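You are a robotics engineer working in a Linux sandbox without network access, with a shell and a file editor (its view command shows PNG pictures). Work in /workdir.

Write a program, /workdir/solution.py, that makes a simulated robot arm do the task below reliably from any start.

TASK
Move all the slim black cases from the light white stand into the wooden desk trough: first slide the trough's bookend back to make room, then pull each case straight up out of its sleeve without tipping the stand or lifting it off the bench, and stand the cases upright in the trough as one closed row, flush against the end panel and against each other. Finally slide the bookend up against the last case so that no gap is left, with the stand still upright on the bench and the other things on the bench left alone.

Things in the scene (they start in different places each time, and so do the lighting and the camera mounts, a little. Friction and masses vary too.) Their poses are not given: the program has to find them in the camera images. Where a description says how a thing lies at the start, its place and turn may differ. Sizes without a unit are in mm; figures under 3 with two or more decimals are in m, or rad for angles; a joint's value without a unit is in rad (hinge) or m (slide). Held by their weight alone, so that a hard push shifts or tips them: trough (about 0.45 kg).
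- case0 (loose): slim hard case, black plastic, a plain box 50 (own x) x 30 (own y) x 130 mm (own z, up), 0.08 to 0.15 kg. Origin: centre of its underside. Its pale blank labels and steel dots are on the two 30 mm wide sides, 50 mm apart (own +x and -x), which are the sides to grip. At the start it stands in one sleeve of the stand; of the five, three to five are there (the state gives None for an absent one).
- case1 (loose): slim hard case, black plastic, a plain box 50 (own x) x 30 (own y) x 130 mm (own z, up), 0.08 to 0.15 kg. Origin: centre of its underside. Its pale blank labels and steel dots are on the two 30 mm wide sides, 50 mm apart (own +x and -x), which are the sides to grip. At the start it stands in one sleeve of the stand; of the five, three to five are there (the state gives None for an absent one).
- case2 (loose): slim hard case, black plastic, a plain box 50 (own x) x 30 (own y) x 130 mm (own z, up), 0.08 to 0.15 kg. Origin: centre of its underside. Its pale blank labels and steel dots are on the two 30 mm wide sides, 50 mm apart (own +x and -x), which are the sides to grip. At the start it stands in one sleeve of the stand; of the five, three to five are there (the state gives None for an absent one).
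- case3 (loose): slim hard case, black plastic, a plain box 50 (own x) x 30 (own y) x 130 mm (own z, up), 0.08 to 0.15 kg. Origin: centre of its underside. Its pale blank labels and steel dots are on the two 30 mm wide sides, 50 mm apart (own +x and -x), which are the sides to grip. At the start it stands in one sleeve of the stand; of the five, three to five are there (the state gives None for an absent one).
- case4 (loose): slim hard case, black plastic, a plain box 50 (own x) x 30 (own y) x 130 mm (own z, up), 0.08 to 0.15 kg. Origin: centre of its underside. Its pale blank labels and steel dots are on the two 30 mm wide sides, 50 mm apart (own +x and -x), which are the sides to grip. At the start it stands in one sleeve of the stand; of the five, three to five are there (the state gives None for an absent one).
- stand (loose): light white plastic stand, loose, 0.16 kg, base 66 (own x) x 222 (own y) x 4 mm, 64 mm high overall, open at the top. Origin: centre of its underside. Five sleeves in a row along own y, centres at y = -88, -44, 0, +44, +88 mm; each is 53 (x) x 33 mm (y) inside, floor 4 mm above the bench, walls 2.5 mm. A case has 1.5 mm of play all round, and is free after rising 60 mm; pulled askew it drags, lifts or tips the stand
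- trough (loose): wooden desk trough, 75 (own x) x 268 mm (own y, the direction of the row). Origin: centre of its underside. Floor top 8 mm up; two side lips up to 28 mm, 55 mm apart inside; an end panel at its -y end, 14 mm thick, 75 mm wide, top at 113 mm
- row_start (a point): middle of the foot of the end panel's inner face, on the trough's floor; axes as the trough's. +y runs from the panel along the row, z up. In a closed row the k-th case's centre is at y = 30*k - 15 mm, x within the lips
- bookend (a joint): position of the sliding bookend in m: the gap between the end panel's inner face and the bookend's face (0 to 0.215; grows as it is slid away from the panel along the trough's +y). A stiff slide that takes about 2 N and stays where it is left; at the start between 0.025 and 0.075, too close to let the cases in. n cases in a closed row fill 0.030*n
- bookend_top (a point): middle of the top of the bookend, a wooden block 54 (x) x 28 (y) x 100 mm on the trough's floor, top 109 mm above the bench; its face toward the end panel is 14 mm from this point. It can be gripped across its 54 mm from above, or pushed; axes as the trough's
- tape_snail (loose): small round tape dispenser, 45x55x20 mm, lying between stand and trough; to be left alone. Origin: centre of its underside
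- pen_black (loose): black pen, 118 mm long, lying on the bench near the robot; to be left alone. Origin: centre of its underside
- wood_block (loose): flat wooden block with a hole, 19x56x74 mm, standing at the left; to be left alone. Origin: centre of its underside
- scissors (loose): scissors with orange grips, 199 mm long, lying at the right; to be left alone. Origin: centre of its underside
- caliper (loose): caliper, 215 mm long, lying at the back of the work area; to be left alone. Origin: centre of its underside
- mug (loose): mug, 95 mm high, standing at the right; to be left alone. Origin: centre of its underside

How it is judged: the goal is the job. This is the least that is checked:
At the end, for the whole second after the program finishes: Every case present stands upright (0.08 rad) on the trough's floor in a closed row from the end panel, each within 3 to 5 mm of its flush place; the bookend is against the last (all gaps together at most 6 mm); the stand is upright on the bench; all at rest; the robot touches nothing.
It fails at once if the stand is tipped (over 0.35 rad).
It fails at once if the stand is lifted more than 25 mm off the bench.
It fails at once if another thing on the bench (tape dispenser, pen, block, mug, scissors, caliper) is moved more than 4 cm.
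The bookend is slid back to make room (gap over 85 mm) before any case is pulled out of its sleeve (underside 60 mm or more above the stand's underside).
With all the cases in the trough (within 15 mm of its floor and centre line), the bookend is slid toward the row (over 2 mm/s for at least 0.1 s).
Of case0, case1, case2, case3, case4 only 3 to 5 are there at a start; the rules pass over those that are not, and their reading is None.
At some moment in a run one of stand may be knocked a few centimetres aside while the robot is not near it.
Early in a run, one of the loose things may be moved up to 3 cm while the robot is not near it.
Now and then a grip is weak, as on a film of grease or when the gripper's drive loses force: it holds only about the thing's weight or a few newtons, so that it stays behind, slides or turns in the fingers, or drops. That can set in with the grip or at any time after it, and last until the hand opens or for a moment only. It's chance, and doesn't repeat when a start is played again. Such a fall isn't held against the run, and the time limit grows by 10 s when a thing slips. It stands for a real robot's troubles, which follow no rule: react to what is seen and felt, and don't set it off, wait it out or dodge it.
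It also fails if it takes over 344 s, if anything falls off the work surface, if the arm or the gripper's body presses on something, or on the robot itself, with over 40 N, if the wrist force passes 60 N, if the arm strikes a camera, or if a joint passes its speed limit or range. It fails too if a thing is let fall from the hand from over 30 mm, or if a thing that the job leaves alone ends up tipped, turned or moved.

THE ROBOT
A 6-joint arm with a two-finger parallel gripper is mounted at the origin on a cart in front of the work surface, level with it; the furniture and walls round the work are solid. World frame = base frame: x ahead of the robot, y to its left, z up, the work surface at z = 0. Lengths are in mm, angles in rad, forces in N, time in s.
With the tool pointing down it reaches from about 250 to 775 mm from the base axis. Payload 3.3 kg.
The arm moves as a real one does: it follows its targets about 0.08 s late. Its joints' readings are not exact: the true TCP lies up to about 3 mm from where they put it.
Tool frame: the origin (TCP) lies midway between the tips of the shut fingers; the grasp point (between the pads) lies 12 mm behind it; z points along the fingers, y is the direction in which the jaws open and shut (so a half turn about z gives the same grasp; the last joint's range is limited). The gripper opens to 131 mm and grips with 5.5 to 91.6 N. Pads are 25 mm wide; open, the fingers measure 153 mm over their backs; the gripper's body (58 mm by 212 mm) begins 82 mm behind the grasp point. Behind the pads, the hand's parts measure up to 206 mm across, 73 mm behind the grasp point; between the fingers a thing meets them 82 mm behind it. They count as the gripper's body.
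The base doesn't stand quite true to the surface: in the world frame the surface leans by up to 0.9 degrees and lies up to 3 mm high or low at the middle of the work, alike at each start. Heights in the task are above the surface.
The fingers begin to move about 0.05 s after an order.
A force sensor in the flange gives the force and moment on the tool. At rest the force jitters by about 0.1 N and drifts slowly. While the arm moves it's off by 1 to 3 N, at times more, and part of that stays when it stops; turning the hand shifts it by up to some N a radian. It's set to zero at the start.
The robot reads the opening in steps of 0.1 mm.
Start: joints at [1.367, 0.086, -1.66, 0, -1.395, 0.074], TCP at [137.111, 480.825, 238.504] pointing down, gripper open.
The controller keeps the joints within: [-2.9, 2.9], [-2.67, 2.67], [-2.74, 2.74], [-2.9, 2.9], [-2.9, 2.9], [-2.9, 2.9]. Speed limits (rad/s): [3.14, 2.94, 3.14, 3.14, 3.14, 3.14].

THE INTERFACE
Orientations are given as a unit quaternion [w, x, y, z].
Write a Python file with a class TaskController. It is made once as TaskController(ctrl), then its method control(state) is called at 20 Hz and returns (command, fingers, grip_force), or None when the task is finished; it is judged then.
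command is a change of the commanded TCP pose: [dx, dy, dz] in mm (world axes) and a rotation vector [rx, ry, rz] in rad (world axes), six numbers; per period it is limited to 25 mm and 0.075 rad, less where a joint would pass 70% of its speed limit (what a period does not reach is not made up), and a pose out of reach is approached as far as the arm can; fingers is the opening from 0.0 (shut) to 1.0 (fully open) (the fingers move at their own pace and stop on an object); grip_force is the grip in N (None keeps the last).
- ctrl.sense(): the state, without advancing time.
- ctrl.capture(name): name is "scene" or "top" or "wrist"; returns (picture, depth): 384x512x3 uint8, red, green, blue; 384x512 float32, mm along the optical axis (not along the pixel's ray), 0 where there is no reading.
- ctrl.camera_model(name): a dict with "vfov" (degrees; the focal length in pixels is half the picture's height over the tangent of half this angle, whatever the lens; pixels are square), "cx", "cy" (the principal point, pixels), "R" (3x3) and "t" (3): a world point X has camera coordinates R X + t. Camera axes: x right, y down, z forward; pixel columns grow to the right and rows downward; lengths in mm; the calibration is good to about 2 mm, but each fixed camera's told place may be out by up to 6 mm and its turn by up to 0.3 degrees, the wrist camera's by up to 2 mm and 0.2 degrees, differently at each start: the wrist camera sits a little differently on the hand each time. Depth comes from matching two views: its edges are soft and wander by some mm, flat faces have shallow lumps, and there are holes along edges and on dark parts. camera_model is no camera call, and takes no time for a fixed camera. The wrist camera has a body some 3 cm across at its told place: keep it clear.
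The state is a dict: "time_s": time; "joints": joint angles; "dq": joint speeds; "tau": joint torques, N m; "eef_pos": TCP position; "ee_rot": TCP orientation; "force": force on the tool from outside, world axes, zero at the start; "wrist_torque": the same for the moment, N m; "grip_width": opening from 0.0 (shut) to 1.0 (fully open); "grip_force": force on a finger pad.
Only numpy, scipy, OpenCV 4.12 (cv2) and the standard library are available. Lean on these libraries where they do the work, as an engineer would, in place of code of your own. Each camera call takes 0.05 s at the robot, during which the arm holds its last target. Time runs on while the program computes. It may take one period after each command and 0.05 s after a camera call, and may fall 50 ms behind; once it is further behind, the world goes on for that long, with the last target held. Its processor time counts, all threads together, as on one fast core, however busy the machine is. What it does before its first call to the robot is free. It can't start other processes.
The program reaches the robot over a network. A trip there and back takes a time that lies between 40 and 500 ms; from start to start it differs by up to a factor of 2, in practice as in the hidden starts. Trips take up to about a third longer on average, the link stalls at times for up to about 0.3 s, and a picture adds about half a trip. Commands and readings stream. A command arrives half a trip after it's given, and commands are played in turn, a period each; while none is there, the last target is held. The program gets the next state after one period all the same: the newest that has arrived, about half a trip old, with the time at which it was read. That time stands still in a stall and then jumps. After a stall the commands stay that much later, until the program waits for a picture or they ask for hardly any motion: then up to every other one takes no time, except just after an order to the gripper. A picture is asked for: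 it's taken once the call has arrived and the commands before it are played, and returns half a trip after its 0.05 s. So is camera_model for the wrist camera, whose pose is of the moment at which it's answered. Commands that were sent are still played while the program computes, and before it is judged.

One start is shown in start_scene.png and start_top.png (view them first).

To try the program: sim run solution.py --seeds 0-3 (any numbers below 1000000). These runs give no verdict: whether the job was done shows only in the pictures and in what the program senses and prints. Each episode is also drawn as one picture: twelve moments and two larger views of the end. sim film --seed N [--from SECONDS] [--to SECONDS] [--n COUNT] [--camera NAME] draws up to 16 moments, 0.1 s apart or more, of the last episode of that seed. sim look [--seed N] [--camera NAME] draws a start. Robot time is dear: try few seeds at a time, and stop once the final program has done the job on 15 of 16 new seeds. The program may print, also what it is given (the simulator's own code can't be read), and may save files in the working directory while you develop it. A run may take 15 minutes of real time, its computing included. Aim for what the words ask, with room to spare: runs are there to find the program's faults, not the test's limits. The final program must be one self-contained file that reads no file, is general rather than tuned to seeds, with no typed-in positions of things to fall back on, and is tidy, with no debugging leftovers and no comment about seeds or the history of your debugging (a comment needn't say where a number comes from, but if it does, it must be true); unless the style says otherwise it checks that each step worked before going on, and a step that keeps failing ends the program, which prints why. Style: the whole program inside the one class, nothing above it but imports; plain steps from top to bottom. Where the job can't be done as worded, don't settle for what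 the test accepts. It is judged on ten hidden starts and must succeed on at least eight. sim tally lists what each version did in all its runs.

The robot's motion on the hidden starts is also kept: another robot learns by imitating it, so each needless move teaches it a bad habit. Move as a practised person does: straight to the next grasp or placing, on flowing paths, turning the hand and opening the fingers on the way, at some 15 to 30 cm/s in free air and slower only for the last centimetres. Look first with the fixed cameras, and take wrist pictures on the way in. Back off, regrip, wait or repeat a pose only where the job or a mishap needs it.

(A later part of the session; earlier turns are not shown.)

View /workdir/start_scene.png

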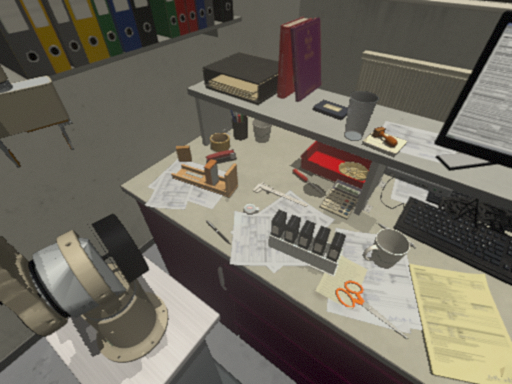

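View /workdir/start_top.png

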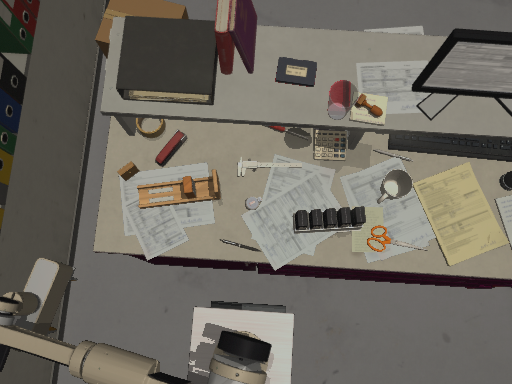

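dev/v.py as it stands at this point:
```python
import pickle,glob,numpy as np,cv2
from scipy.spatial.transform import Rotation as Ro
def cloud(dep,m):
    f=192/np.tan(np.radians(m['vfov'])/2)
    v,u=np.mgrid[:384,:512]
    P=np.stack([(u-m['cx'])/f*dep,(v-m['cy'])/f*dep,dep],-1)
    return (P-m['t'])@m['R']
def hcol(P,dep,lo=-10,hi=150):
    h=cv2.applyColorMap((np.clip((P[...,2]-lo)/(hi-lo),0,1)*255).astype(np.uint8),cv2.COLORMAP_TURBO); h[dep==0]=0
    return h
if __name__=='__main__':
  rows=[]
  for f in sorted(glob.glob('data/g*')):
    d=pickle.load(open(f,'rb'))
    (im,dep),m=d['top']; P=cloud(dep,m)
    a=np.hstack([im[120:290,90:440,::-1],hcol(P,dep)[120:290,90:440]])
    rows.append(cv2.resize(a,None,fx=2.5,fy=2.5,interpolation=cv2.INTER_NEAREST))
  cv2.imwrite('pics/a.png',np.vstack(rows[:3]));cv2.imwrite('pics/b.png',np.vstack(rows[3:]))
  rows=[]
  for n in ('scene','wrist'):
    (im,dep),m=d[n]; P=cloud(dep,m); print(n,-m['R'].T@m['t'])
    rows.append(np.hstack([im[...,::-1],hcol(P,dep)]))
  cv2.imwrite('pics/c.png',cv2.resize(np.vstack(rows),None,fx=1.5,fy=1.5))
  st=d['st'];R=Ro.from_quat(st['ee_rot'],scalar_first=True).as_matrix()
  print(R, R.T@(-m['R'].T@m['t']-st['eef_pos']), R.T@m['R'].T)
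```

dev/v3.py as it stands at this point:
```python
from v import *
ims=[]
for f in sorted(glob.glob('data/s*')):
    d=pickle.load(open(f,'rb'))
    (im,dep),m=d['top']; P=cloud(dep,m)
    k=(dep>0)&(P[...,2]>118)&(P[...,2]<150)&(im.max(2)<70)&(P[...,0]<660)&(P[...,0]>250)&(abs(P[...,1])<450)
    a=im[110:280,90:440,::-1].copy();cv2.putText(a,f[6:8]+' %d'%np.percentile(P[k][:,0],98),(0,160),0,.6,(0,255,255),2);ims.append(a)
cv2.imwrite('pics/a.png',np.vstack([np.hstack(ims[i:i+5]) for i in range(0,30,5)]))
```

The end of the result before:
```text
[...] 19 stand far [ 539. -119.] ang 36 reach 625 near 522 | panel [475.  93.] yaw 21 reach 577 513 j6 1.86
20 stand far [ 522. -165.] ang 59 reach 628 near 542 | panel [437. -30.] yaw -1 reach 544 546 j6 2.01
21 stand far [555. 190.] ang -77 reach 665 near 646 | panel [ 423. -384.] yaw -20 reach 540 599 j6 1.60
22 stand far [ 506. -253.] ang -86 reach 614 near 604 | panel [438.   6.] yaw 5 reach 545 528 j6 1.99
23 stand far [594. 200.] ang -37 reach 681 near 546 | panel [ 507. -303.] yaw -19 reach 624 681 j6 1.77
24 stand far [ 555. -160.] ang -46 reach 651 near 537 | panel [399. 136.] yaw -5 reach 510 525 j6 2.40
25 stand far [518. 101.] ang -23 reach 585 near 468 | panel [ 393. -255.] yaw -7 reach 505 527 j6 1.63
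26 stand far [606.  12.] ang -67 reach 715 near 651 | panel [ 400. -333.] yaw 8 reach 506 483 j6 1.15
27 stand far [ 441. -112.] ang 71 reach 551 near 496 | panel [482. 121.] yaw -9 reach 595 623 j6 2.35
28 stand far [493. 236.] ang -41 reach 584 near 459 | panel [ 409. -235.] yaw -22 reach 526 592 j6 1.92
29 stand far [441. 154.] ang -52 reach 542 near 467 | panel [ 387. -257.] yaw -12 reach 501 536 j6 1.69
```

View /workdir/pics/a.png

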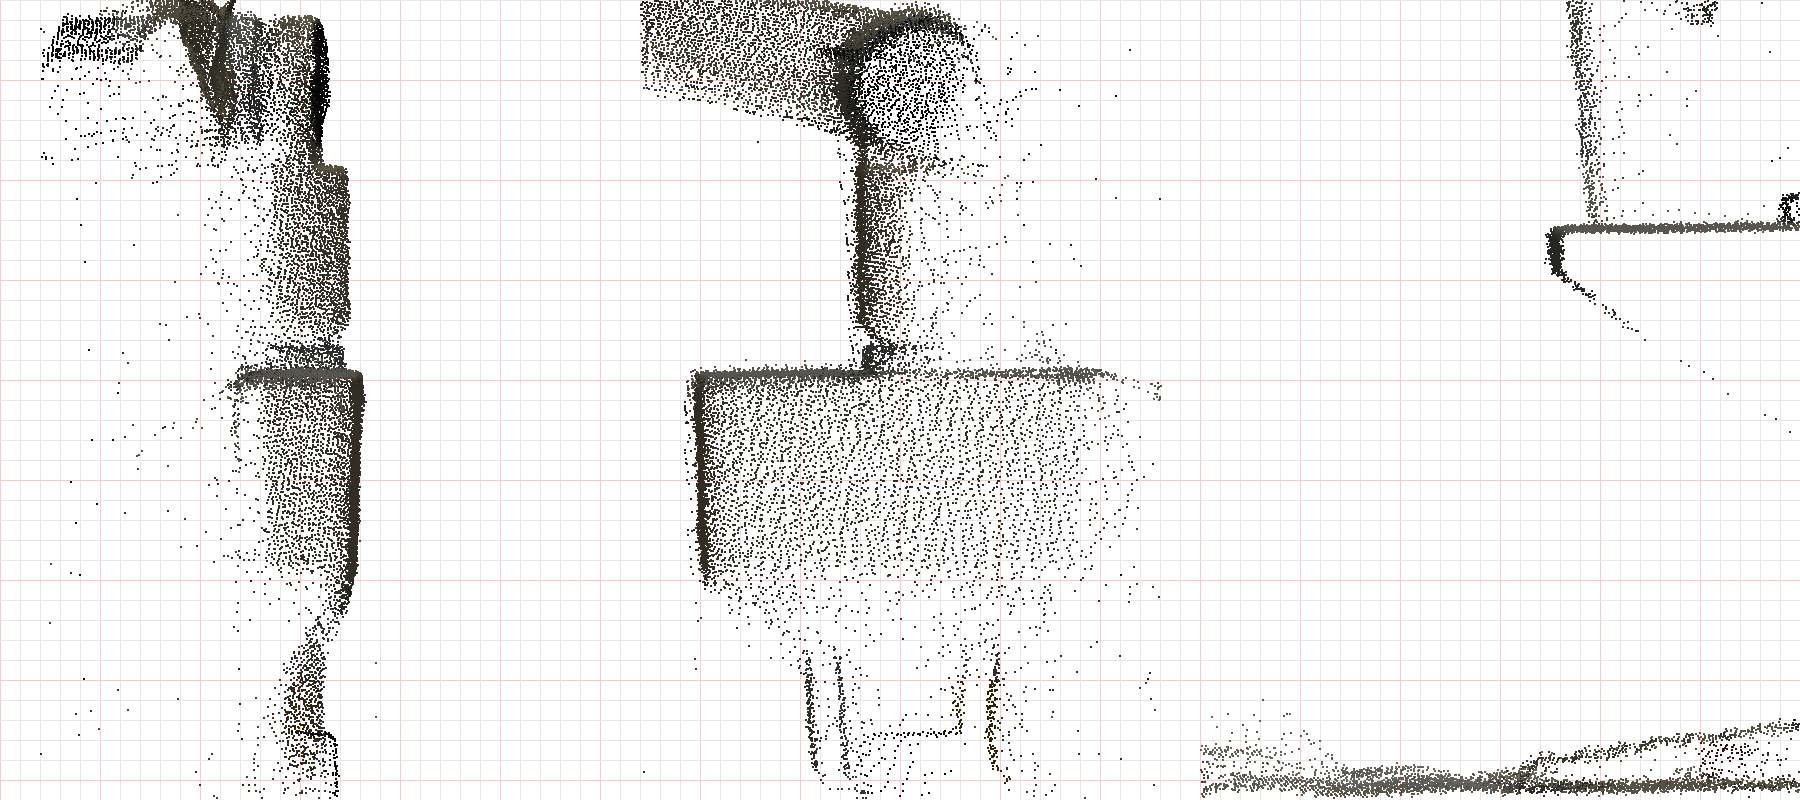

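```bash
cd /workdir; cat > solution.py <<'E'
import cv2
import numpy as np
from scipy import ndimage
from scipy.optimize import least_squares
from scipy.spatial.transform import Rotation


class TaskController:
    """Moves the cases from the stand into the trough and closes the row with the bookend.

    The steps are generators that yield one command per period. Lengths are in mm. A pose is
    (x, y, z, yaw, lean, roll) in the bench frame, whose z = 0 is the bench top; lean turns about
    the thing's own x. The hand's frame has its origin at the TCP, x along the jaws, z up to the
    wrist and the camera on its -y side, so it lines up with the frame of the thing it grips.
    """

    class Failed(Exception):
        """A step cannot be done; the message says why."""

    PERIOD = 0.05
    FAST, NEAR, SLOW = 290.0, 130.0, 35.0       # mm/s: free air, beside things, last millimetres
    TURN_RATE = 1.35                            # rad/s
    TRIES = 4

    # Shapes, as boxes (x0, x1, y0, y1, z0, z1). The trough's origin is on the bench below row_start.
    CASE = [(-25, 25, -15, 15, 0, 130)]
    BOOKEND = [(-27, 27, -14, 14, 9, 109)]
    TROUGH = [(-37.5, 37.5, -14, 254, -10, 8), (-37.5, -27.5, -14, 254, -10, 28),
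              (27.5, 37.5, -14, 254, -10, 28), (-37.5, 37.5, -14, 0, -10, 113)]
    STAND_OUTLINE = (-33, 33, -111, 111)
    TROUGH_OUTLINE = (-37.5, 37.5, -14, 254)
    SLEEVES = (-88, -44, 0, 44, 88)
    # The hand's body and the wrist camera.
    HAND = [(-106, 106, -29, 29, 85, 204), (-38, 6, -102, -58, 160, 205)]
    TOOL_AXES = np.array([[0, -1, 0, 0], [-1, 0, 0, 0], [0, 0, -1, 0], [0, 0, 0, 1.0]])

    FULL_OPENING = 131.0
    CASE_OPENING = 74.0
    CASE_GRIP = (0, 2, 90)          # TCP in the case's frame: the pads stay clear of the row
    BOOKEND_GRIP = (0, 3, 84)       # TCP in the bookend's frame
    HOVER_Z, CARRY_Z = 180.0, 260.0
    SHELF_MARGIN = 9.0

    def __init__(self, ctrl):
        self.ctrl = ctrl
        self.steps = self.job()
        self.state = None
        self.bench = np.eye(4)          # bench frame in the world
        self.top_shift = np.zeros(3)    # brings the top camera's points in line with the wrist's
        self.opening, self.force = self.FULL_OPENING, 15.0
        self.lenses = {}

    def control(self, state):
        self.state = state
        try:
            return next(self.steps, None)
        except self.Failed as reason:
            print("Stopped:", reason)
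            return None

    # ------------------------------------------------------------------ the job

    def job(self):
        self.survey()
        yield from self.open_bookend()
        while self.placed < self.count:
            for _ in range(self.TRIES):
                if (yield from self.take_from_stand()) and (yield from self.put_in_row()):
                    break
                yield from self.recover()
            else:
                raise self.Failed(f"case {self.placed + 1} could not be brought into the row")
        yield from self.close_row()
        print(f"Done: {self.count} cases in a closed row.")

    def survey(self):
        """Finds the shelf, the trough, the stand and the cases with the top camera."""
        self.target = self.measured_hand()
        self.pose = self.pose_of(self.target)
        self.pose[3] %= 2 * np.pi
        wrist = self.ctrl.camera_model("wrist")
        self.add_lens("wrist", wrist)
        self.camera = np.linalg.inv(self.target) @ self.camera_pose(wrist)
        points, colour = self.look_from_top()
        self.first_view = points, colour
        high = points[(points[..., 2] > 200) & (points[..., 0] > 450) & (abs(points[..., 1]) < 400)]
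        self.shelf = np.percentile(high[:, 0], 0.5) if len(high) > 100 else np.inf
        found = self.find_trough(points, colour)
        if found is None:
            raise self.Failed("the trough is not in view")
        self.trough, self.gap = found
        self.stand, self.full = None, [False] * len(self.SLEEVES)
        self.find_stand(points, colour)
        self.count, self.placed = sum(self.full), 0
        if not self.count:
            raise self.Failed("no case is in view in the stand")

    def open_bookend(self):
        """Slides the bookend back far enough for all the cases and a little play."""
        room = 30 * self.count + 22
        self.opening = 80
        yield from self.look_at_trough(first=True)
        for _ in range(self.TRIES):
            ends = [self.at(self.trough, y=y) for y in (17, room + 17)]
            excess = max(self.overreach(pose) for pose in ends)
            if excess > 0:
                bookend = self.at(self.trough, y=self.gap + 14)
                self.trough = yield from self.draw_in(self.trough, self.TROUGH_OUTLINE, [bookend],
                                                      54, 45, excess)
            elif self.gap < room - 6:
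                yield from self.slide_bookend(room)
                self.gap = room
                yield from self.go_to_stand()
                found = self.find_trough(*self.look_from_top())
                if found is not None and found[1] > room - 7:
                    return
            else:
                return
            self.opening = 80
            yield from self.look_at_trough()
        raise self.Failed("the bookend could not be slid back")

    def slide_bookend(self, gap):
        """Grips the bookend lightly and slides it to the gap. The hand sinks as it goes, so that
        the slipping pads hold the trough down, and they also limit the push."""
        x, y, z = self.BOOKEND_GRIP
        start = self.at(self.trough, x, self.gap + 14 + y, z + 5)
        ahead = np.sign(gap - self.gap)
        yield from self.move((self.at(start, z=40), self.FAST), (start, self.NEAR))
        yield from self.grip(7)
        if self.holds(54):
            yield from self.move((self.at(start, z=-1.5), self.SLOW),
                                 (self.at(start, y=gap - self.gap - 6 * ahead, z=-6), 110),
                                 (self.at(start, y=gap - self.gap, z=-7), self.SLOW))
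        yield from self.release(self.CASE_OPENING)

    def draw_in(self, thing, outline, holds, width, height, excess):
        """Slides the stand or the trough away from the shelf, which is in the hand's way.
        Where the hand cannot get squarely over it, the closing far finger draws it the first part."""
        points = self.last_view[0]
        leeway = (self.FULL_OPENING - width) / 2 - 5
        grasps = []
        for hold in holds:
            for pose in self.turns_for(hold):
                side = -np.sign(np.cos(pose[3]))
                grasps += [(offset, self.at(pose, side * offset, z=height), hold)
                           for offset in np.linspace(0, leeway, 9)]
        grasps = [g for g in grasps if self.overreach(g[1]) <= 0]
        if not grasps:
            raise self.Failed("the shelf leaves the hand no room")
        offset, grasp, hold = min(grasps, key=lambda g: g[0] + 0.25 * np.linalg.norm(
            g[2][:2] - thing[:2]) + 5 * abs(g[1][3] - self.pose[3]))
        drawn = np.r_[grasp[:2] - hold[:2], 0, 0, 0, 0]
        way = self.free_way(points, thing, outline, drawn, excess + 8)
        self.opening = min(width + 2 * offset + 20, self.FULL_OPENING)
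        yield from self.travel(self.at(grasp, z=self.HOVER_Z - height), (grasp, self.NEAR))
        while self.opening > width:
            self.opening -= 5
            yield self.command(self.pose)
        yield from self.grip(14)
        yield from self.move((grasp + way - drawn, 70))
        yield from self.release(width + 24)
        return thing + way

    def go_to_stand(self):
        """Goes above the next case, or as near as the shelf allows."""
        self.opening = self.CASE_OPENING
        grasps = [self.sleeve_grasp(i) for i in np.flatnonzero(self.full)]
        if max(self.overreach(grasp) for grasp in grasps) > 0:
            yield from self.travel(self.at(min(self.turns_for(self.stand), key=self.awkwardness),
                                           y=10, z=self.CARRY_Z))
            return None
        grasp = max(grasps, key=lambda pose: self.relative(self.stand, pose)[1]
                    * np.cos(pose[3] - self.stand[3]))
        yield from self.travel(self.at(grasp, z=self.HOVER_Z))
        return grasp

    def take_from_stand(self):
        """Grips the next case and pulls it straight up. Says whether it came along."""
        for _ in range(2 * self.TRIES):
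            if not any(self.full):
                return False
            expected = yield from self.go_to_stand()
            points, colour = yield from self.look()
            if expected is None:
                self.find_stand(points, colour)
                excess = max(self.overreach(self.sleeve_grasp(i)) for i in np.flatnonzero(self.full))
                if excess > 0:
                    holds = [self.at(self.stand, y=y) for y in self.SLEEVES]
                    self.stand = yield from self.draw_in(self.stand, self.STAND_OUTLINE, holds,
                                                         58, 49, excess)
                continue
            case = self.find_standing_case(points, expected)
            if case is not None and self.overreach(case) < 4:
                break
            self.find_stand(points, colour)
        else:
            raise self.Failed("the next case in the stand could not be found or reached")
        grasp = self.at(case, *self.CASE_GRIP)
        yield from self.move((self.at(grasp, z=55), self.FAST), (grasp, self.NEAR))
        yield from self.grip(16)
        self.full[int(np.argmin(abs(np.array(self.SLEEVES) - self.relative(self.stand, case)[1])))] = False
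        return self.holds(50)

    def put_in_row(self):
        """Pulls the gripped case up, carries it over and stands it flush at the end of the row."""
        x, y, _ = self.CASE_GRIP
        over = self.at(self.trough, x, 30 * self.placed + 25 + y, self.CARRY_Z)
        lifted = np.r_[self.pose[:2], self.CARRY_Z + 8, self.pose[3:]]
        if not (yield from self.move((self.at(self.pose, z=66), self.NEAR), (lifted, self.FAST),
                                     (over, self.FAST), ok=lambda: self.holds(50))):
            return False
        points, colour = yield from self.look()
        held = self.find_held_case(points, colour)
        if held is None:
            return False
        self.trough = self.fit(points, self.TROUGH, self.trough, (3, 3, 3, 0.01, 0, 0))
        end = self.find_row_end(points)
        hand = self.relative(held, np.zeros(6))
        way = [(9, 150, self.FAST), (4, 45, 190), (3, 11, 90), (-0.5, 9.5, 18), (-0.5, 7.5, 18)]
        legs = [(self.at(self.at(self.trough, 0, end + 15 + y, z), *hand), v) for y, z, v in way]
        rest = self.state["force"][2]
        if not (yield from self.move(*legs, ok=lambda: self.holds(50) and (
                self.state["force"][2] - rest < 9 or self.pose[2] < legs[2][0][2]))):
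            return False
        self.placed += 1
        yield from self.release(self.CASE_OPENING, self.watch_stand)
        return True

    def watch_stand(self):
        if self.placed < self.count:
            self.find_stand(*self.look_from_top())

    def recover(self):
        self.opening = self.CASE_OPENING
        yield from self.travel(self.at(self.trough, y=100, z=self.CARRY_Z))
        yield from self.look()
        self.find_stand(*self.look_from_top())

    def close_row(self):
        """Slides the bookend up against the last case and checks the row from above."""
        length = 30 * self.count
        self.opening = 80
        yield from self.travel(self.at(self.trough, y=self.gap + 5, z=self.HOVER_Z))
        points, _ = yield from self.look()
        self.trough = self.fit(points, self.TROUGH, self.trough, (3, 3, 3, 0.01, 0, 0))
        self.find_bookend(points)
        stop = min(self.find_row_end(points), length)
        for _ in range(self.TRIES):
            yield from self.slide_bookend(stop - 2.5)
            self.gap = stop = length
            yield from self.look_at_trough()
            if self.gap < length + 2.5:
                return
        raise self.Failed("a gap is left in the row")

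    # ------------------------------------------------------------------ moving

    def command(self, pose):
        """The command that takes the hand's target to the pose."""
        target = self.bench @ self.matrix(pose)
        turn = Rotation.from_matrix(target[:3, :3] @ self.target[:3, :3].T).as_rotvec()
        change = np.r_[target[:3, 3] - self.target[:3, 3], turn]
        self.pose, self.target = np.array(pose), target
        return change, self.opening / self.FULL_OPENING, self.force

    def move(self, *legs, ok=None):
        """Follows the legs (pose, speed) with the corners rounded, clear of the shelf.
        Brakes and returns False as soon as ok() fails."""
        path = [self.pose]
        for pose, speed in legs:
            step = pose - path[-1]
            time = max(np.linalg.norm(step[:3]) / speed, np.linalg.norm(step[3:]) / self.TURN_RATE)
            path += list(np.linspace(path[-1], pose, int(np.ceil(time / self.PERIOD - 0.01)) + 1)[1:])
        path = np.array(path)
        if len(path) == 1:
            return True
        path[1:-1, 0] -= np.maximum(self.overreach(path[1:-1]) - 4, 0)
        window = np.hanning(9)[1:-1]
        path = ndimage.convolve1d(np.pad(path, ((2, 3), (0, 0)), "edge"), window / window.sum(),
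                                  axis=0, mode="nearest")
        for pose in path:
            if ok is not None and not ok():
                step = pose - self.pose
                for share in (0.6, 0.3, 0.1):
                    yield self.command(self.pose + share * step)
                return False
            yield self.command(pose)
        return True

    def travel(self, goal, *then):
        """Rises clear of the cases if need be and goes to the goal, which lies above them."""
        legs = [(goal, self.FAST), *then]
        if self.pose[2] < self.HOVER_Z - 10:
            legs.insert(0, (np.r_[self.pose[:2], self.HOVER_Z - 5, self.pose[3:]], 220))
        yield from self.move(*legs)

    def grip(self, force):
        """Shuts the fingers and waits until they press on something or are shut."""
        self.opening, self.force = 0, force
        for _ in range(30):
            yield self.command(self.pose)
            if self.state["grip_force"] > 0.6 * force or self.width() < 5:
                break

    def release(self, opening, meanwhile=None):
        """Opens the fingers and waits until they are well off the thing."""
        free = min(self.width() + 8, opening - 2)
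        self.opening = opening
        yield self.command(self.pose)
        if meanwhile is not None:
            meanwhile()
        for _ in range(30):
            yield self.command(self.pose)
            if self.width() > free:
                return
        raise self.Failed("the fingers do not open")

    def width(self):
        return self.state["grip_width"] * self.FULL_OPENING

    def holds(self, width):
        return abs(self.width() - width) < 4

    def overreach(self, poses):
        """How far the hand or its camera would come too near the shelf, for one pose or many."""
        corners = np.array([(x, y, z) for box in self.HAND
                            for x in box[:2] for y in box[2:4] for z in box[4:]])
        poses = np.asarray(poses)
        forward = Rotation.from_euler("ZXY", poses[..., 3:]).as_matrix()[..., 0, :]
        return poses[..., 0] + (forward @ corners.T).max(-1) + self.SHELF_MARGIN - self.shelf

    def turns_for(self, pose):
        """The pose and its half turns, as far as the last joint can take them."""
        heading = np.arctan2(pose[1], pose[0]) + np.pi / 2
        turned = [pose + (0, 0, 0, k * np.pi, 0, 0) for k in range(-3, 4)]
        return [p for p in turned if abs(heading - p[3]) < 2.7]

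    def awkwardness(self, pose):
        """Ranks the turns of a grasp: clear of the shelf first, then the least turn to the trough."""
        return max(self.overreach(pose), 0) + abs(pose[3] - self.trough[3])

    def sleeve_grasp(self, index):
        return min(self.turns_for(self.at(self.stand, y=self.SLEEVES[index])), key=self.awkwardness)

    def free_way(self, points, thing, outline, drawn, distance):
        """The slide that brings the thing the distance nearer and sweeps over the fewest others."""
        grid, heights = self.height_map(points, thing, 220, 2.0)
        heights = np.nan_to_num(cv2.medianBlur(heights, 3))
        ridges = cv2.morphologyEx(cv2.morphologyEx(heights, cv2.MORPH_CLOSE, np.ones((3, 3))),
                                  cv2.MORPH_TOPHAT, np.ones((15, 15)))
        others = grid[(ridges > 2.5) | (heights > 14)]
        others = others[~self.inside(others, thing, outline, 8)]
        ways = [np.array([-distance, distance * slant, 0, 0, 0, 0]) for slant in np.linspace(-1.5, 1.5, 13)]
        ways += [drawn] if -drawn[0] >= distance else []

        def cost(way):
            swept = [self.inside(others, thing + step, outline, 6) for step in np.linspace(drawn, way, 6)]
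            return np.any(swept, 0).sum() + 0.7 * np.linalg.norm(way - drawn)
        return min(ways, key=cost)

    # ------------------------------------------------------------------ seeing

    def add_lens(self, name, model):
        rows, columns = np.mgrid[:384, :512]
        focal = 192 / np.tan(np.radians(model["vfov"]) / 2)
        self.lenses[name] = np.dstack([(columns - model["cx"]) / focal, (rows - model["cy"]) / focal,
                                       np.ones(rows.shape)]).astype(np.float32)

    def cloud(self, name, depth, camera):
        """The picture's points, NaN where there is no reading."""
        depth = np.where(depth > 0, depth, np.float32("nan"))
        return cv2.transform(self.lenses[name] * depth[..., None], camera[:3])

    def look_from_top(self):
        """Points in the bench frame, and colours as HSV, from the top camera."""
        picture, depth = self.ctrl.capture("top")
        model = self.ctrl.camera_model("top")
        if "top" not in self.lenses:
            self.add_lens("top", model)
        points = self.cloud("top", depth, self.camera_pose(model))
        flat = points[::3, ::3].reshape(-1, 3)
        flat = flat[abs(flat[:, 2]) < 18]
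        plane = np.linalg.lstsq(np.c_[flat[:, :2], np.ones(len(flat))], flat[:, 2], rcond=None)[0]
        points[..., 2] -= points[..., 0] * plane[0] + points[..., 1] * plane[1] + plane[2] - 2
        self.top_camera = self.camera_pose(model)[:3, 3]
        return points + self.top_shift.astype(np.float32), cv2.cvtColor(picture, cv2.COLOR_RGB2HSV)

    def look(self):
        """The same from the wrist camera, without the smeared points along outlines."""
        yield self.command(self.pose)
        picture, depth = self.ctrl.capture("wrist")
        self.state = self.ctrl.sense()
        for _ in range(20):
            if abs(self.state["dq"]).max() < 0.06:
                break
            yield self.command(self.pose)
        self.seen_from = np.linalg.inv(self.bench) @ self.measured_hand()
        smooth = cv2.medianBlur(depth, 3)
        step = cv2.morphologyEx(smooth, cv2.MORPH_GRADIENT, np.ones((3, 3)))
        points = self.cloud("wrist", np.where(step < 0.06 * smooth, smooth, 0), self.seen_from @ self.camera)
        self.last_view = points, cv2.cvtColor(picture, cv2.COLOR_RGB2HSV)
        return self.last_view

    def look_at_trough(self, first=False):
        """Goes to where the panel and the bookend are both in view and measures the trough.
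        The first time, the bench frame and the top camera are aligned by it."""
        for _ in range(self.TRIES):
            view = self.at(self.trough, y=min(self.gap + 17, 0.4 * self.gap + 45),
                           z=max(self.HOVER_Z, 0.45 * self.gap + 150))
            view[0] -= max(self.overreach(view), 0)
            yield from self.travel(view)
            points, colour = yield from self.look()
            found = self.find_trough(points, colour)
            if found is not None:
                break
            self.trough, self.gap = self.find_trough(*self.look_from_top()) or (self.trough, self.gap)
        else:
            raise self.Failed("the wrist camera does not find the trough")
        tilt = 0.02 if first else 0
        trough = self.fit(points, self.TROUGH, found[0], (5, 5, 5, 0.1, tilt, tilt), reach=7)
        trough = self.fit(points, self.TROUGH, trough, (5, 5, 5, 0.1, tilt, tilt))
        shift = trough[:2] - self.trough[:2]
        self.trough, self.gap = trough, found[1]
        self.find_bookend(points)
        if first:
            self.trough = trough * (1, 1, 0, 1, 0, 0)
            levelling = self.matrix(trough) @ np.linalg.inv(self.matrix(self.trough))
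            self.bench = self.bench @ levelling
            self.pose = self.pose_of(np.linalg.inv(self.bench) @ self.target, self.pose[3])
            if np.linalg.norm(shift) < 15:
                self.top_shift[:2] = shift
                self.stand[:2] += shift
                self.shelf += shift[0]

    def faces(self, points, mask, least):
        """The connected patches of the mask, as (pose of the middle, length along x, width)."""
        count, labels, stats, _ = cv2.connectedComponentsWithStats(mask.astype(np.uint8))
        found = []
        for label in np.flatnonzero(stats[1:, cv2.CC_STAT_AREA] >= least) + 1:
            left, top, wide, high = stats[label, :4]
            window = np.s_[top:top + high, left:left + wide]
            patch = points[window][labels[window] == label]
            (x, y), (length, width), angle = cv2.minAreaRect(np.ascontiguousarray(patch[:, :2]))
            yaw = np.radians(angle if length >= width else angle + 90)
            found.append((np.array([x, y, np.median(patch[:, 2]), yaw, 0, 0]),
                          max(length, width), min(length, width)))
        return found

    def find_trough(self, points, colour):
        """The trough's rough pose and the bookend's gap, from the two tall wooden tops."""
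        hue, saturation, value = cv2.split(colour)
        wood = (hue > 4) & (hue < 30) & (saturation > 75) & (value > 35) & (points[..., 0] < self.shelf)
        tops = self.faces(points, wood & (abs(points[..., 2] - 108) < 14), 20)
        low = points[wood & (abs(points[..., 2] - 15) < 25)]
        low = low[::len(low) // 2000 + 1]
        best, most = None, 0
        for panel, panel_length, _ in tops:
            for bookend, bookend_length, _ in tops:
                row = bookend[:2] - panel[:2]
                apart = np.linalg.norm(row)
                if 30 < apart < 250 and 55 < panel_length < 90 and 40 < bookend_length < 70:
                    pose = self.at(np.r_[panel[:2], 0, np.arctan2(-row[0], row[1]), 0, 0], y=7)
                    covered = self.inside(low, pose, self.TROUGH_OUTLINE, 3).sum() + panel_length
                    if covered > most:
                        best, most = (pose, apart - 21), covered
        return best

    def find_bookend(self, points):
        bookend = self.fit(points, self.BOOKEND, self.at(self.trough, y=self.gap + 14),
                           (3, 8, 3, 0, 0, 0), reach=8)
        bookend = self.fit(points, self.BOOKEND, bookend, (3, 8, 3, 0, 0, 0))
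        self.gap = self.relative(self.trough, bookend)[1] - 14

    def find_stand(self, points, colour):
        """Updates the stand's pose and which sleeves are full, as far as they are in view."""
        height = points[..., 2]
        usable = (height < 160) & (points[..., 0] < self.shelf + 30)
        usable &= ~((height > 20) & self.inside(points, self.trough, self.TROUGH_OUTLINE, 8))
        tops = points[usable & (height > 116) & (colour[..., 2] < 90)]
        if self.stand is None:
            tops = tops[tops[:, 0] > 250]
            if len(tops) < 50:
                return
            middle = np.median(tops, 0)
            along = np.linalg.svd(tops[:, :2] - middle[:2], full_matrices=False)[2][0]
            guess = np.r_[middle[:2], 0, np.arctan2(-along[0], along[1]), 0, 0]
        else:
            guess = self.stand
        cell, span = 3.0, 70
        x, y = np.meshgrid(np.arange(-15, 16) * cell, np.arange(-41, 42) * cell)
        edge = np.maximum(abs(x) - 29, abs(y) - 107)
        template = np.select([edge < -9, edge < 1, edge < 4], [0.3, 1, 0], -1).astype(np.float32)
        _, heights = self.height_map(points[usable], guess, 123 + span, cell)
        raised = np.nan_to_num(np.clip(heights / 20 - 1.4, -1, 1))
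        best = -np.inf
        centre = (len(raised) - 1) / 2
        for turn in np.radians(np.arange(-33, 34, 3)):
            warp = cv2.getRotationMatrix2D((centre, centre), np.degrees(turn), 1)
            scores = cv2.matchTemplate(cv2.warpAffine(raised, warp, raised.shape)[:, 25:-25], template, cv2.TM_CCORR)
            dy, dx = np.meshgrid(*[(np.arange(n) - (n - 1) / 2) * cell for n in scores.shape], indexing="ij")
            scores -= 0.15 * np.hypot(dx, dy) + 20 * abs(turn)
            if scores.max() > best:
                best, peak = scores.max(), scores.argmax()
                stand = self.at(self.at(guess, yaw=turn), dx.flat[peak], dy.flat[peak])
        if best < 150:
            return
        self.stand = stand
        cells, heights = self.height_map(points[usable], stand, 111, cell)
        for i, y in enumerate(self.SLEEVES):
            seen = heights[self.inside(cells, stand, (-18, 18, y - 9, y + 9), 0)]
            if np.isfinite(seen).mean() > 0.25:
                self.full[i] = bool((seen > 112).mean() > 0.25)

    def find_standing_case(self, points, expected):
        """The pose of the upright case at the expected pose, or None if there is none."""
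        for top, length, width in self.faces(points, abs(points[..., 2] - 133) < 9, 500):
            turn = (top[3] - expected[3] + np.pi / 2) % np.pi - np.pi / 2
            if (abs(length - 50) < 8 and abs(width - 30) < 7 and abs(turn) < 0.25
                    and np.linalg.norm(top[:2] - expected[:2]) < 16):
                guess = np.r_[top[:2], top[2] - 130, expected[3] + turn, 0, 0]
                return self.fit(points, self.CASE, guess, (3, 3, 3, 0.05, 0, 0))
        return None

    def find_held_case(self, points, colour):
        """The held case's pose in the hand's frame. The jaws centre it, so what it seems to be off
        to the side is the wrist camera's error, which is corrected."""
        local = cv2.transform(points, np.linalg.inv(self.seen_from)[:3])
        mine = local[(abs(local[..., 0]) < 30) & (abs(local[..., 1]) < 60) & (abs(local[..., 2] + 20) < 85)
                     & (colour[..., 2] < 70)]
        if len(mine) < 500:
            return None
        core = mine[abs(mine[:, 0]) < 18]
        guess = np.array([0, -self.CASE_GRIP[1], np.percentile(core[:, 2], 90) - 130, 0, 0, 0])
        guess = self.fit(core, self.CASE, guess, (0, 20, 20, 0, 0.3, 0), reach=40, scale=4)
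        held = self.fit(mine, self.CASE, guess, (3, 5, 5, 0, 0.05, 0))
        self.camera[0, 3] -= held[0] / 2
        return held

    def find_row_end(self, points):
        """Where the last placed case's free face is along the trough."""
        if not self.placed:
            return 0.0
        local = cv2.transform(points, np.linalg.inv(self.matrix(self.trough))[:3])
        nominal = 30 * self.placed
        top = local[(abs(local[..., 0]) < 18) & (abs(local[..., 2] - 138) < 4)
                    & (abs(local[..., 1] - nominal + 8) < 20)]
        if len(top) < 100:
            raise self.Failed("the end of the row is not where it was left")
        return np.percentile(top[:, 1], 99) + 1.5

    def fit(self, points, boxes, pose, freedom, reach=3.0, scale=0.7):
        """Fits a shape to the points within reach of it. freedom says how far each of the pose's
        six numbers may be expected to be off, in its own axes; 0 holds it."""
        boxes, freedom = np.array(boxes, float), np.array(freedom, float)
        middles, halves = (boxes[:, 1::2] + boxes[:, ::2]) / 2, (boxes[:, 1::2] - boxes[:, ::2]) / 2
        free = freedom > 0
        rounding = 2.5

        def distance(local):
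            beyond = abs(local - middles[:, None]) - (halves[:, None] - rounding)
            x, y, z = np.moveaxis(beyond, -1, 0)
            outside = np.sqrt(np.maximum(x, 0) ** 2 + np.maximum(y, 0) ** 2 + np.maximum(z, 0) ** 2)
            return (outside + np.minimum(np.maximum(x, np.maximum(y, z)), 0)).min(0) - rounding

        def change(values):
            full = np.zeros(6)
            full[free] = values * freedom[free]
            return full

        def residuals(values):
            moved = self.matrix(change(values))
            return np.r_[distance((local - moved[:3, 3]) @ moved[:3, :3]), values]

        local = cv2.transform(points.reshape(-1, 1, 3), np.linalg.inv(self.matrix(pose))[:3])[:, 0]
        low, high = boxes[:, ::2].min(0) - reach, boxes[:, 1::2].max(0) + reach
        low[2] = max(low[2], 5 if boxes[:, 4].min() < 0 else low[2])
        local = local[cv2.inRange(local[:, None], low, high)[:, 0] > 0]
        local = local[np.random.default_rng(0).permutation(len(local))[:2000]]
        local = local[abs(distance(local)) < reach]
        if len(local) < 50:
            return pose
        result = least_squares(residuals, np.zeros(free.sum()), loss="soft_l1", f_scale=scale,
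                               ftol=1e-4, max_nfev=12)
        return self.at(pose, *change(result.x))

    def height_map(self, points, pose, half, cell):
        """A square grid about the pose: its cells' places and the highest point in each, or NaN."""
        steps = int(round(half / cell))
        frame = self.matrix(pose * (1, 1, 0, 1, 0, 0))
        local = cv2.transform(points.reshape(-1, 1, 3), np.linalg.inv(frame)[:3])[:, 0]
        limit = np.array([steps * cell, steps * cell, 160.0])
        local = local[cv2.inRange(local[:, None], -limit, limit)[:, 0] > 0]
        column, row = (np.rint(local[:, :2] / cell).astype(int) + steps).T
        heights = np.full((2 * steps + 1,) * 2, -np.inf, np.float32)
        np.maximum.at(heights, (row, column), local[:, 2])
        heights = np.where(np.isinf(heights), cv2.dilate(heights, np.ones((2, 2))), heights)
        heights[heights < -1e3] = np.nan
        x, y = np.meshgrid(*[np.arange(-steps, steps + 1) * cell] * 2)
        return cv2.transform(np.dstack([x, y, 0 * x]), frame[:3]), heights

    # ------------------------------------------------------------------ frames

    @staticmethod
    def matrix(pose):
        result = np.eye(4)
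        result[:3, :3] = Rotation.from_euler("ZXY", pose[3:]).as_matrix()
        result[:3, 3] = pose[:3]
        return result

    @staticmethod
    def pose_of(matrix, near=0.0):
        """The pose of a matrix, with its yaw within a half turn of near."""
        yaw, lean, roll = Rotation.from_matrix(matrix[:3, :3]).as_euler("ZXY")
        return np.r_[matrix[:3, 3], near + (yaw - near + np.pi) % (2 * np.pi) - np.pi, lean, roll]

    def at(self, pose, x=0, y=0, z=0, yaw=0, lean=0, roll=0):
        """A pose given in the axes of another."""
        return self.pose_of(self.matrix(pose) @ self.matrix((x, y, z, yaw, lean, roll)), pose[3] + yaw)

    def relative(self, frame, pose):
        return self.pose_of(np.linalg.inv(self.matrix(frame)) @ self.matrix(pose))

    @staticmethod
    def inside(points, pose, outline, margin):
        """Which points lie over the rectangle (x0, x1, y0, y1) of the pose."""
        dx, dy = points[..., 0] - float(pose[0]), points[..., 1] - float(pose[1])
        cos, sin = float(np.cos(pose[3])), float(np.sin(pose[3]))
        x, y = cos * dx + sin * dy, cos * dy - sin * dx
        return ((x > outline[0] - margin) & (x < outline[1] + margin)
                & (y > outline[2] - margin) & (y < outline[3] + margin))

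    @staticmethod
    def camera_pose(model):
        result = np.eye(4)
        result[:3, :3] = model["R"].T
        result[:3, 3] = -model["R"].T @ model["t"]
        return result

    def measured_hand(self):
        """The hand's frame in the world, as the joints have it."""
        tool = np.eye(4)
        tool[:3, :3] = Rotation.from_quat(self.state["ee_rot"], scalar_first=True).as_matrix()
        tool[:3, 3] = self.state["eef_pos"]
        return tool @ self.TOOL_AXES
E
cat > dev/t1.py <<'E'
import sys,time;sys.path.insert(0,'/workdir')
from v import *
from solution import TaskController as T
np.set_printoptions(suppress=True,precision=2,linewidth=200)
W=pickle.load(open('data/s00.pkl','rb'))['wrist'][1]
class C:
    def __init__(s,d):s.d=d
    def capture(s,n):return s.d[n][0]
    def camera_model(s,n):return W if n=='wrist' else s.d[n][1]
ims=[]
for f in sorted(glob.glob('data/s*')):
    d=pickle.load(open(f,'rb'));t=T(C(d));t.state=d['st'];t0=time.process_time();t.survey();dt=time.process_time()-t0
    print(f,'%.2f'%dt,'shelf %.0f'%t.shelf,t.trough[:4],round(t.gap),t.stand[:4],np.array(t.full)*1)
    (im,dep),m=d['top'];im=cv2.resize(im[...,::-1],None,fx=2,fy=2);fo=192/np.tan(np.radians(m['vfov'])/2)
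    def rect(p,o,z,c):
        X=np.array([t.at(p,x,y,z)[:3] for x,y in((o[0],o[2]),(o[1],o[2]),(o[1],o[3]),(o[0],o[3]))]);X=X@m['R'].T+m['t']
        cv2.polylines(im,[((X[:,:2]/X[:,2:]*fo+[m['cx'],m['cy']])*2+.5).round().astype(np.int32)],True,c)
    rect(t.trough,t.TROUGH_OUTLINE,28,(255,0,0));rect(t.trough,(-27,27,t.gap,t.gap+28),109,(0,255,0));rect(t.stand,(-29,29,-107,107),64,(0,0,255))
    for y,u in zip(t.SLEEVES,t.full):
        if u:rect(t.stand,(-25,25,y-15,y+15),134,(0,255,255))
    ims.append(im[270:540,240:790])
cv2.imwrite('pics/a.png',np.vstack([np.hstack(ims[i:i+4]) for i in range(0,28,4)]))
E
python3 dev/t1.py
```

View /workdir/pics/a.png

```text
data/s00.pkl 0.05 shelf 675 [403.36 154.45   0.     0.05] 32 [ 526.99 -195.32    0.     -0.74] [1 1 1 0 1]
data/s01.pkl 0.04 shelf 669 [515.2  102.79   0.     0.41] 31 [ 429.65 -178.08    0.     -0.03] [1 1 0 1 1]
data/s02.pkl 0.05 shelf 679 [ 368.51 -287.89    0.     -0.32] 70 [486.85 133.69   0.     0.59] [1 1 0 0 1]
data/s03.pkl 0.04 shelf 677 [ 436.86 -384.12    0.     -0.4 ] 61 [542.98 162.39   0.     0.78] [0 1 1 1 0]
data/s04.pkl 0.04 shelf 667 [ 452.35 -218.88    0.     -0.31] 60 [449.35 272.23   0.     0.59] [0 1 1 1 1]
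data/s05.pkl 0.04 shelf 671 [475.85  45.29   0.    -0.13] 49 [ 544.82 -283.33    0.      0.52] [1 1 1 1 1]
data/s06.pkl 0.04 shelf 672 [ 483.23 -322.34    0.     -0.13] 47 [530.32 198.12   0.    -3.29] [1 0 1 0 1]
data/s07.pkl 0.05 shelf 676 [494.77   5.05   0.    -0.22] 35 [ 497.28 -244.95    0.     -0.5 ] [1 0 1 1 1]
data/s08.pkl 0.05 shelf 670 [ 463.45 -352.96    0.      0.25] 42 [561.8   79.75   0.     0.63] [0 1 1 1 0]
data/s09.pkl 0.05 shelf 680 [571.14 110.32   0.     0.27] 56 [ 484.09 -148.02    0.      3.64] [1 1 0 1 1]
data/s10.pkl 0.05 shelf 673 [ 450.62 -309.73    0.     -0.32] 70 [479.32 211.11   0.    -0.48] [1 1 0 0 0]
data/s11.pkl 0.05 shelf 665 [ 343.58 -414.46    0.     -0.41] 38 [472.37 119.41   0.    -2.53] [0 0 1 1 1]
data/s12.pkl 0.05 shelf 674 [405.19 178.17   0.    -0.25] 66 [ 572.6  -179.49    0.      2.57] [1 1 1 1 1]
data/s13.pkl 0.05 shelf 677 [457.9   57.08   0.    -0.19] 60 [ 566.04 -201.64    0.     -0.63] [1 1 1 0 0]
data/s14.pkl 0.06 shelf 671 [512.02 178.19   0.     0.29] 65 [ 452.24 -225.29    0.     -0.8 ] [1 1 1 1 1]
data/s15.pkl 0.06 shelf 672 [ 454.77 -178.58    0.     -0.33] 59 [385.4  263.52   0.    -2.76] [0 1 1 0 1]
data/s16.pkl 0.05 shelf 671 [491.11  20.5    0.    -0.08] 61 [ 448.42 -132.47    0.      2.43] [0 0 0 1 1]
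data/s17.pkl 0.05 shelf 668 [ 436.17 -393.93    0.     -0.09] 49 [450.18 229.41   0.     0.3 ] [1 1 1 1 1]
data/s18.pkl 0.05 shelf 675 [ 562.45 -216.95    0.      0.37] 30 [455.37 203.97   0.    -3.17] [1 0 1 0 1]
data/s19.pkl 0.05 shelf 676 [470.33  99.28   0.     0.31] 68 [ 517.82 -149.43    0.     -0.79] [1 1 1 1 0]
data/s20.pkl 0.05 shelf 670 [433.84 -22.82   0.     0.05] 39 [ 483.41 -238.95    0.     -0.55] [1 1 0 1 1]
data/s21.pkl 0.05 shelf 678 [ 427.01 -379.69    0.     -0.28] 62 [539.65 278.69   0.    -2.94] [0 0 1 1 1]
data/s22.pkl 0.05 shelf 671 [435.63  12.54   0.     0.08] 48 [ 506.02 -215.23    0.      3.2 ] [1 1 1 1 0]
data/s23.pkl 0.05 shelf 672 [ 509.05 -296.22    0.     -0.3 ] 69 [529.08 255.81   0.    -2.48] [1 1 1 1 1]
data/s24.pkl 0.05 shelf 668 [405.07 144.99   0.     0.04] 38 [ 544.39 -161.17    0.      0.46] [0 0 1 1 1]
data/s25.pkl 0.05 shelf 667 [ 390.18 -247.5     0.     -0.08] 60 [543.94  72.71   0.    -2.4 ] [1 1 0 0 0]
data/s26.pkl 0.05 shelf 667 [ 401.62 -326.08    0.      0.19] 45 [578.79  91.15   0.    -2.75] [1 1 0 1 1]
data/s27.pkl 0.05 shelf 677 [484.45 129.36   0.    -0.14] 70 [ 414.95 -192.73    0.     -3.49] [1 0 1 0 1]
data/s28.pkl 0.05 shelf 673 [ 412.49 -229.06    0.     -0.34] 71 [430.94 292.82   0.     0.76] [1 1 1 1 1]
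data/s29.pkl 0.05 shelf 671 [ 388.57 -250.79    0.     -0.14] 65 [418.34 184.94   0.    -2.45] [1 1 1 1 0]
```

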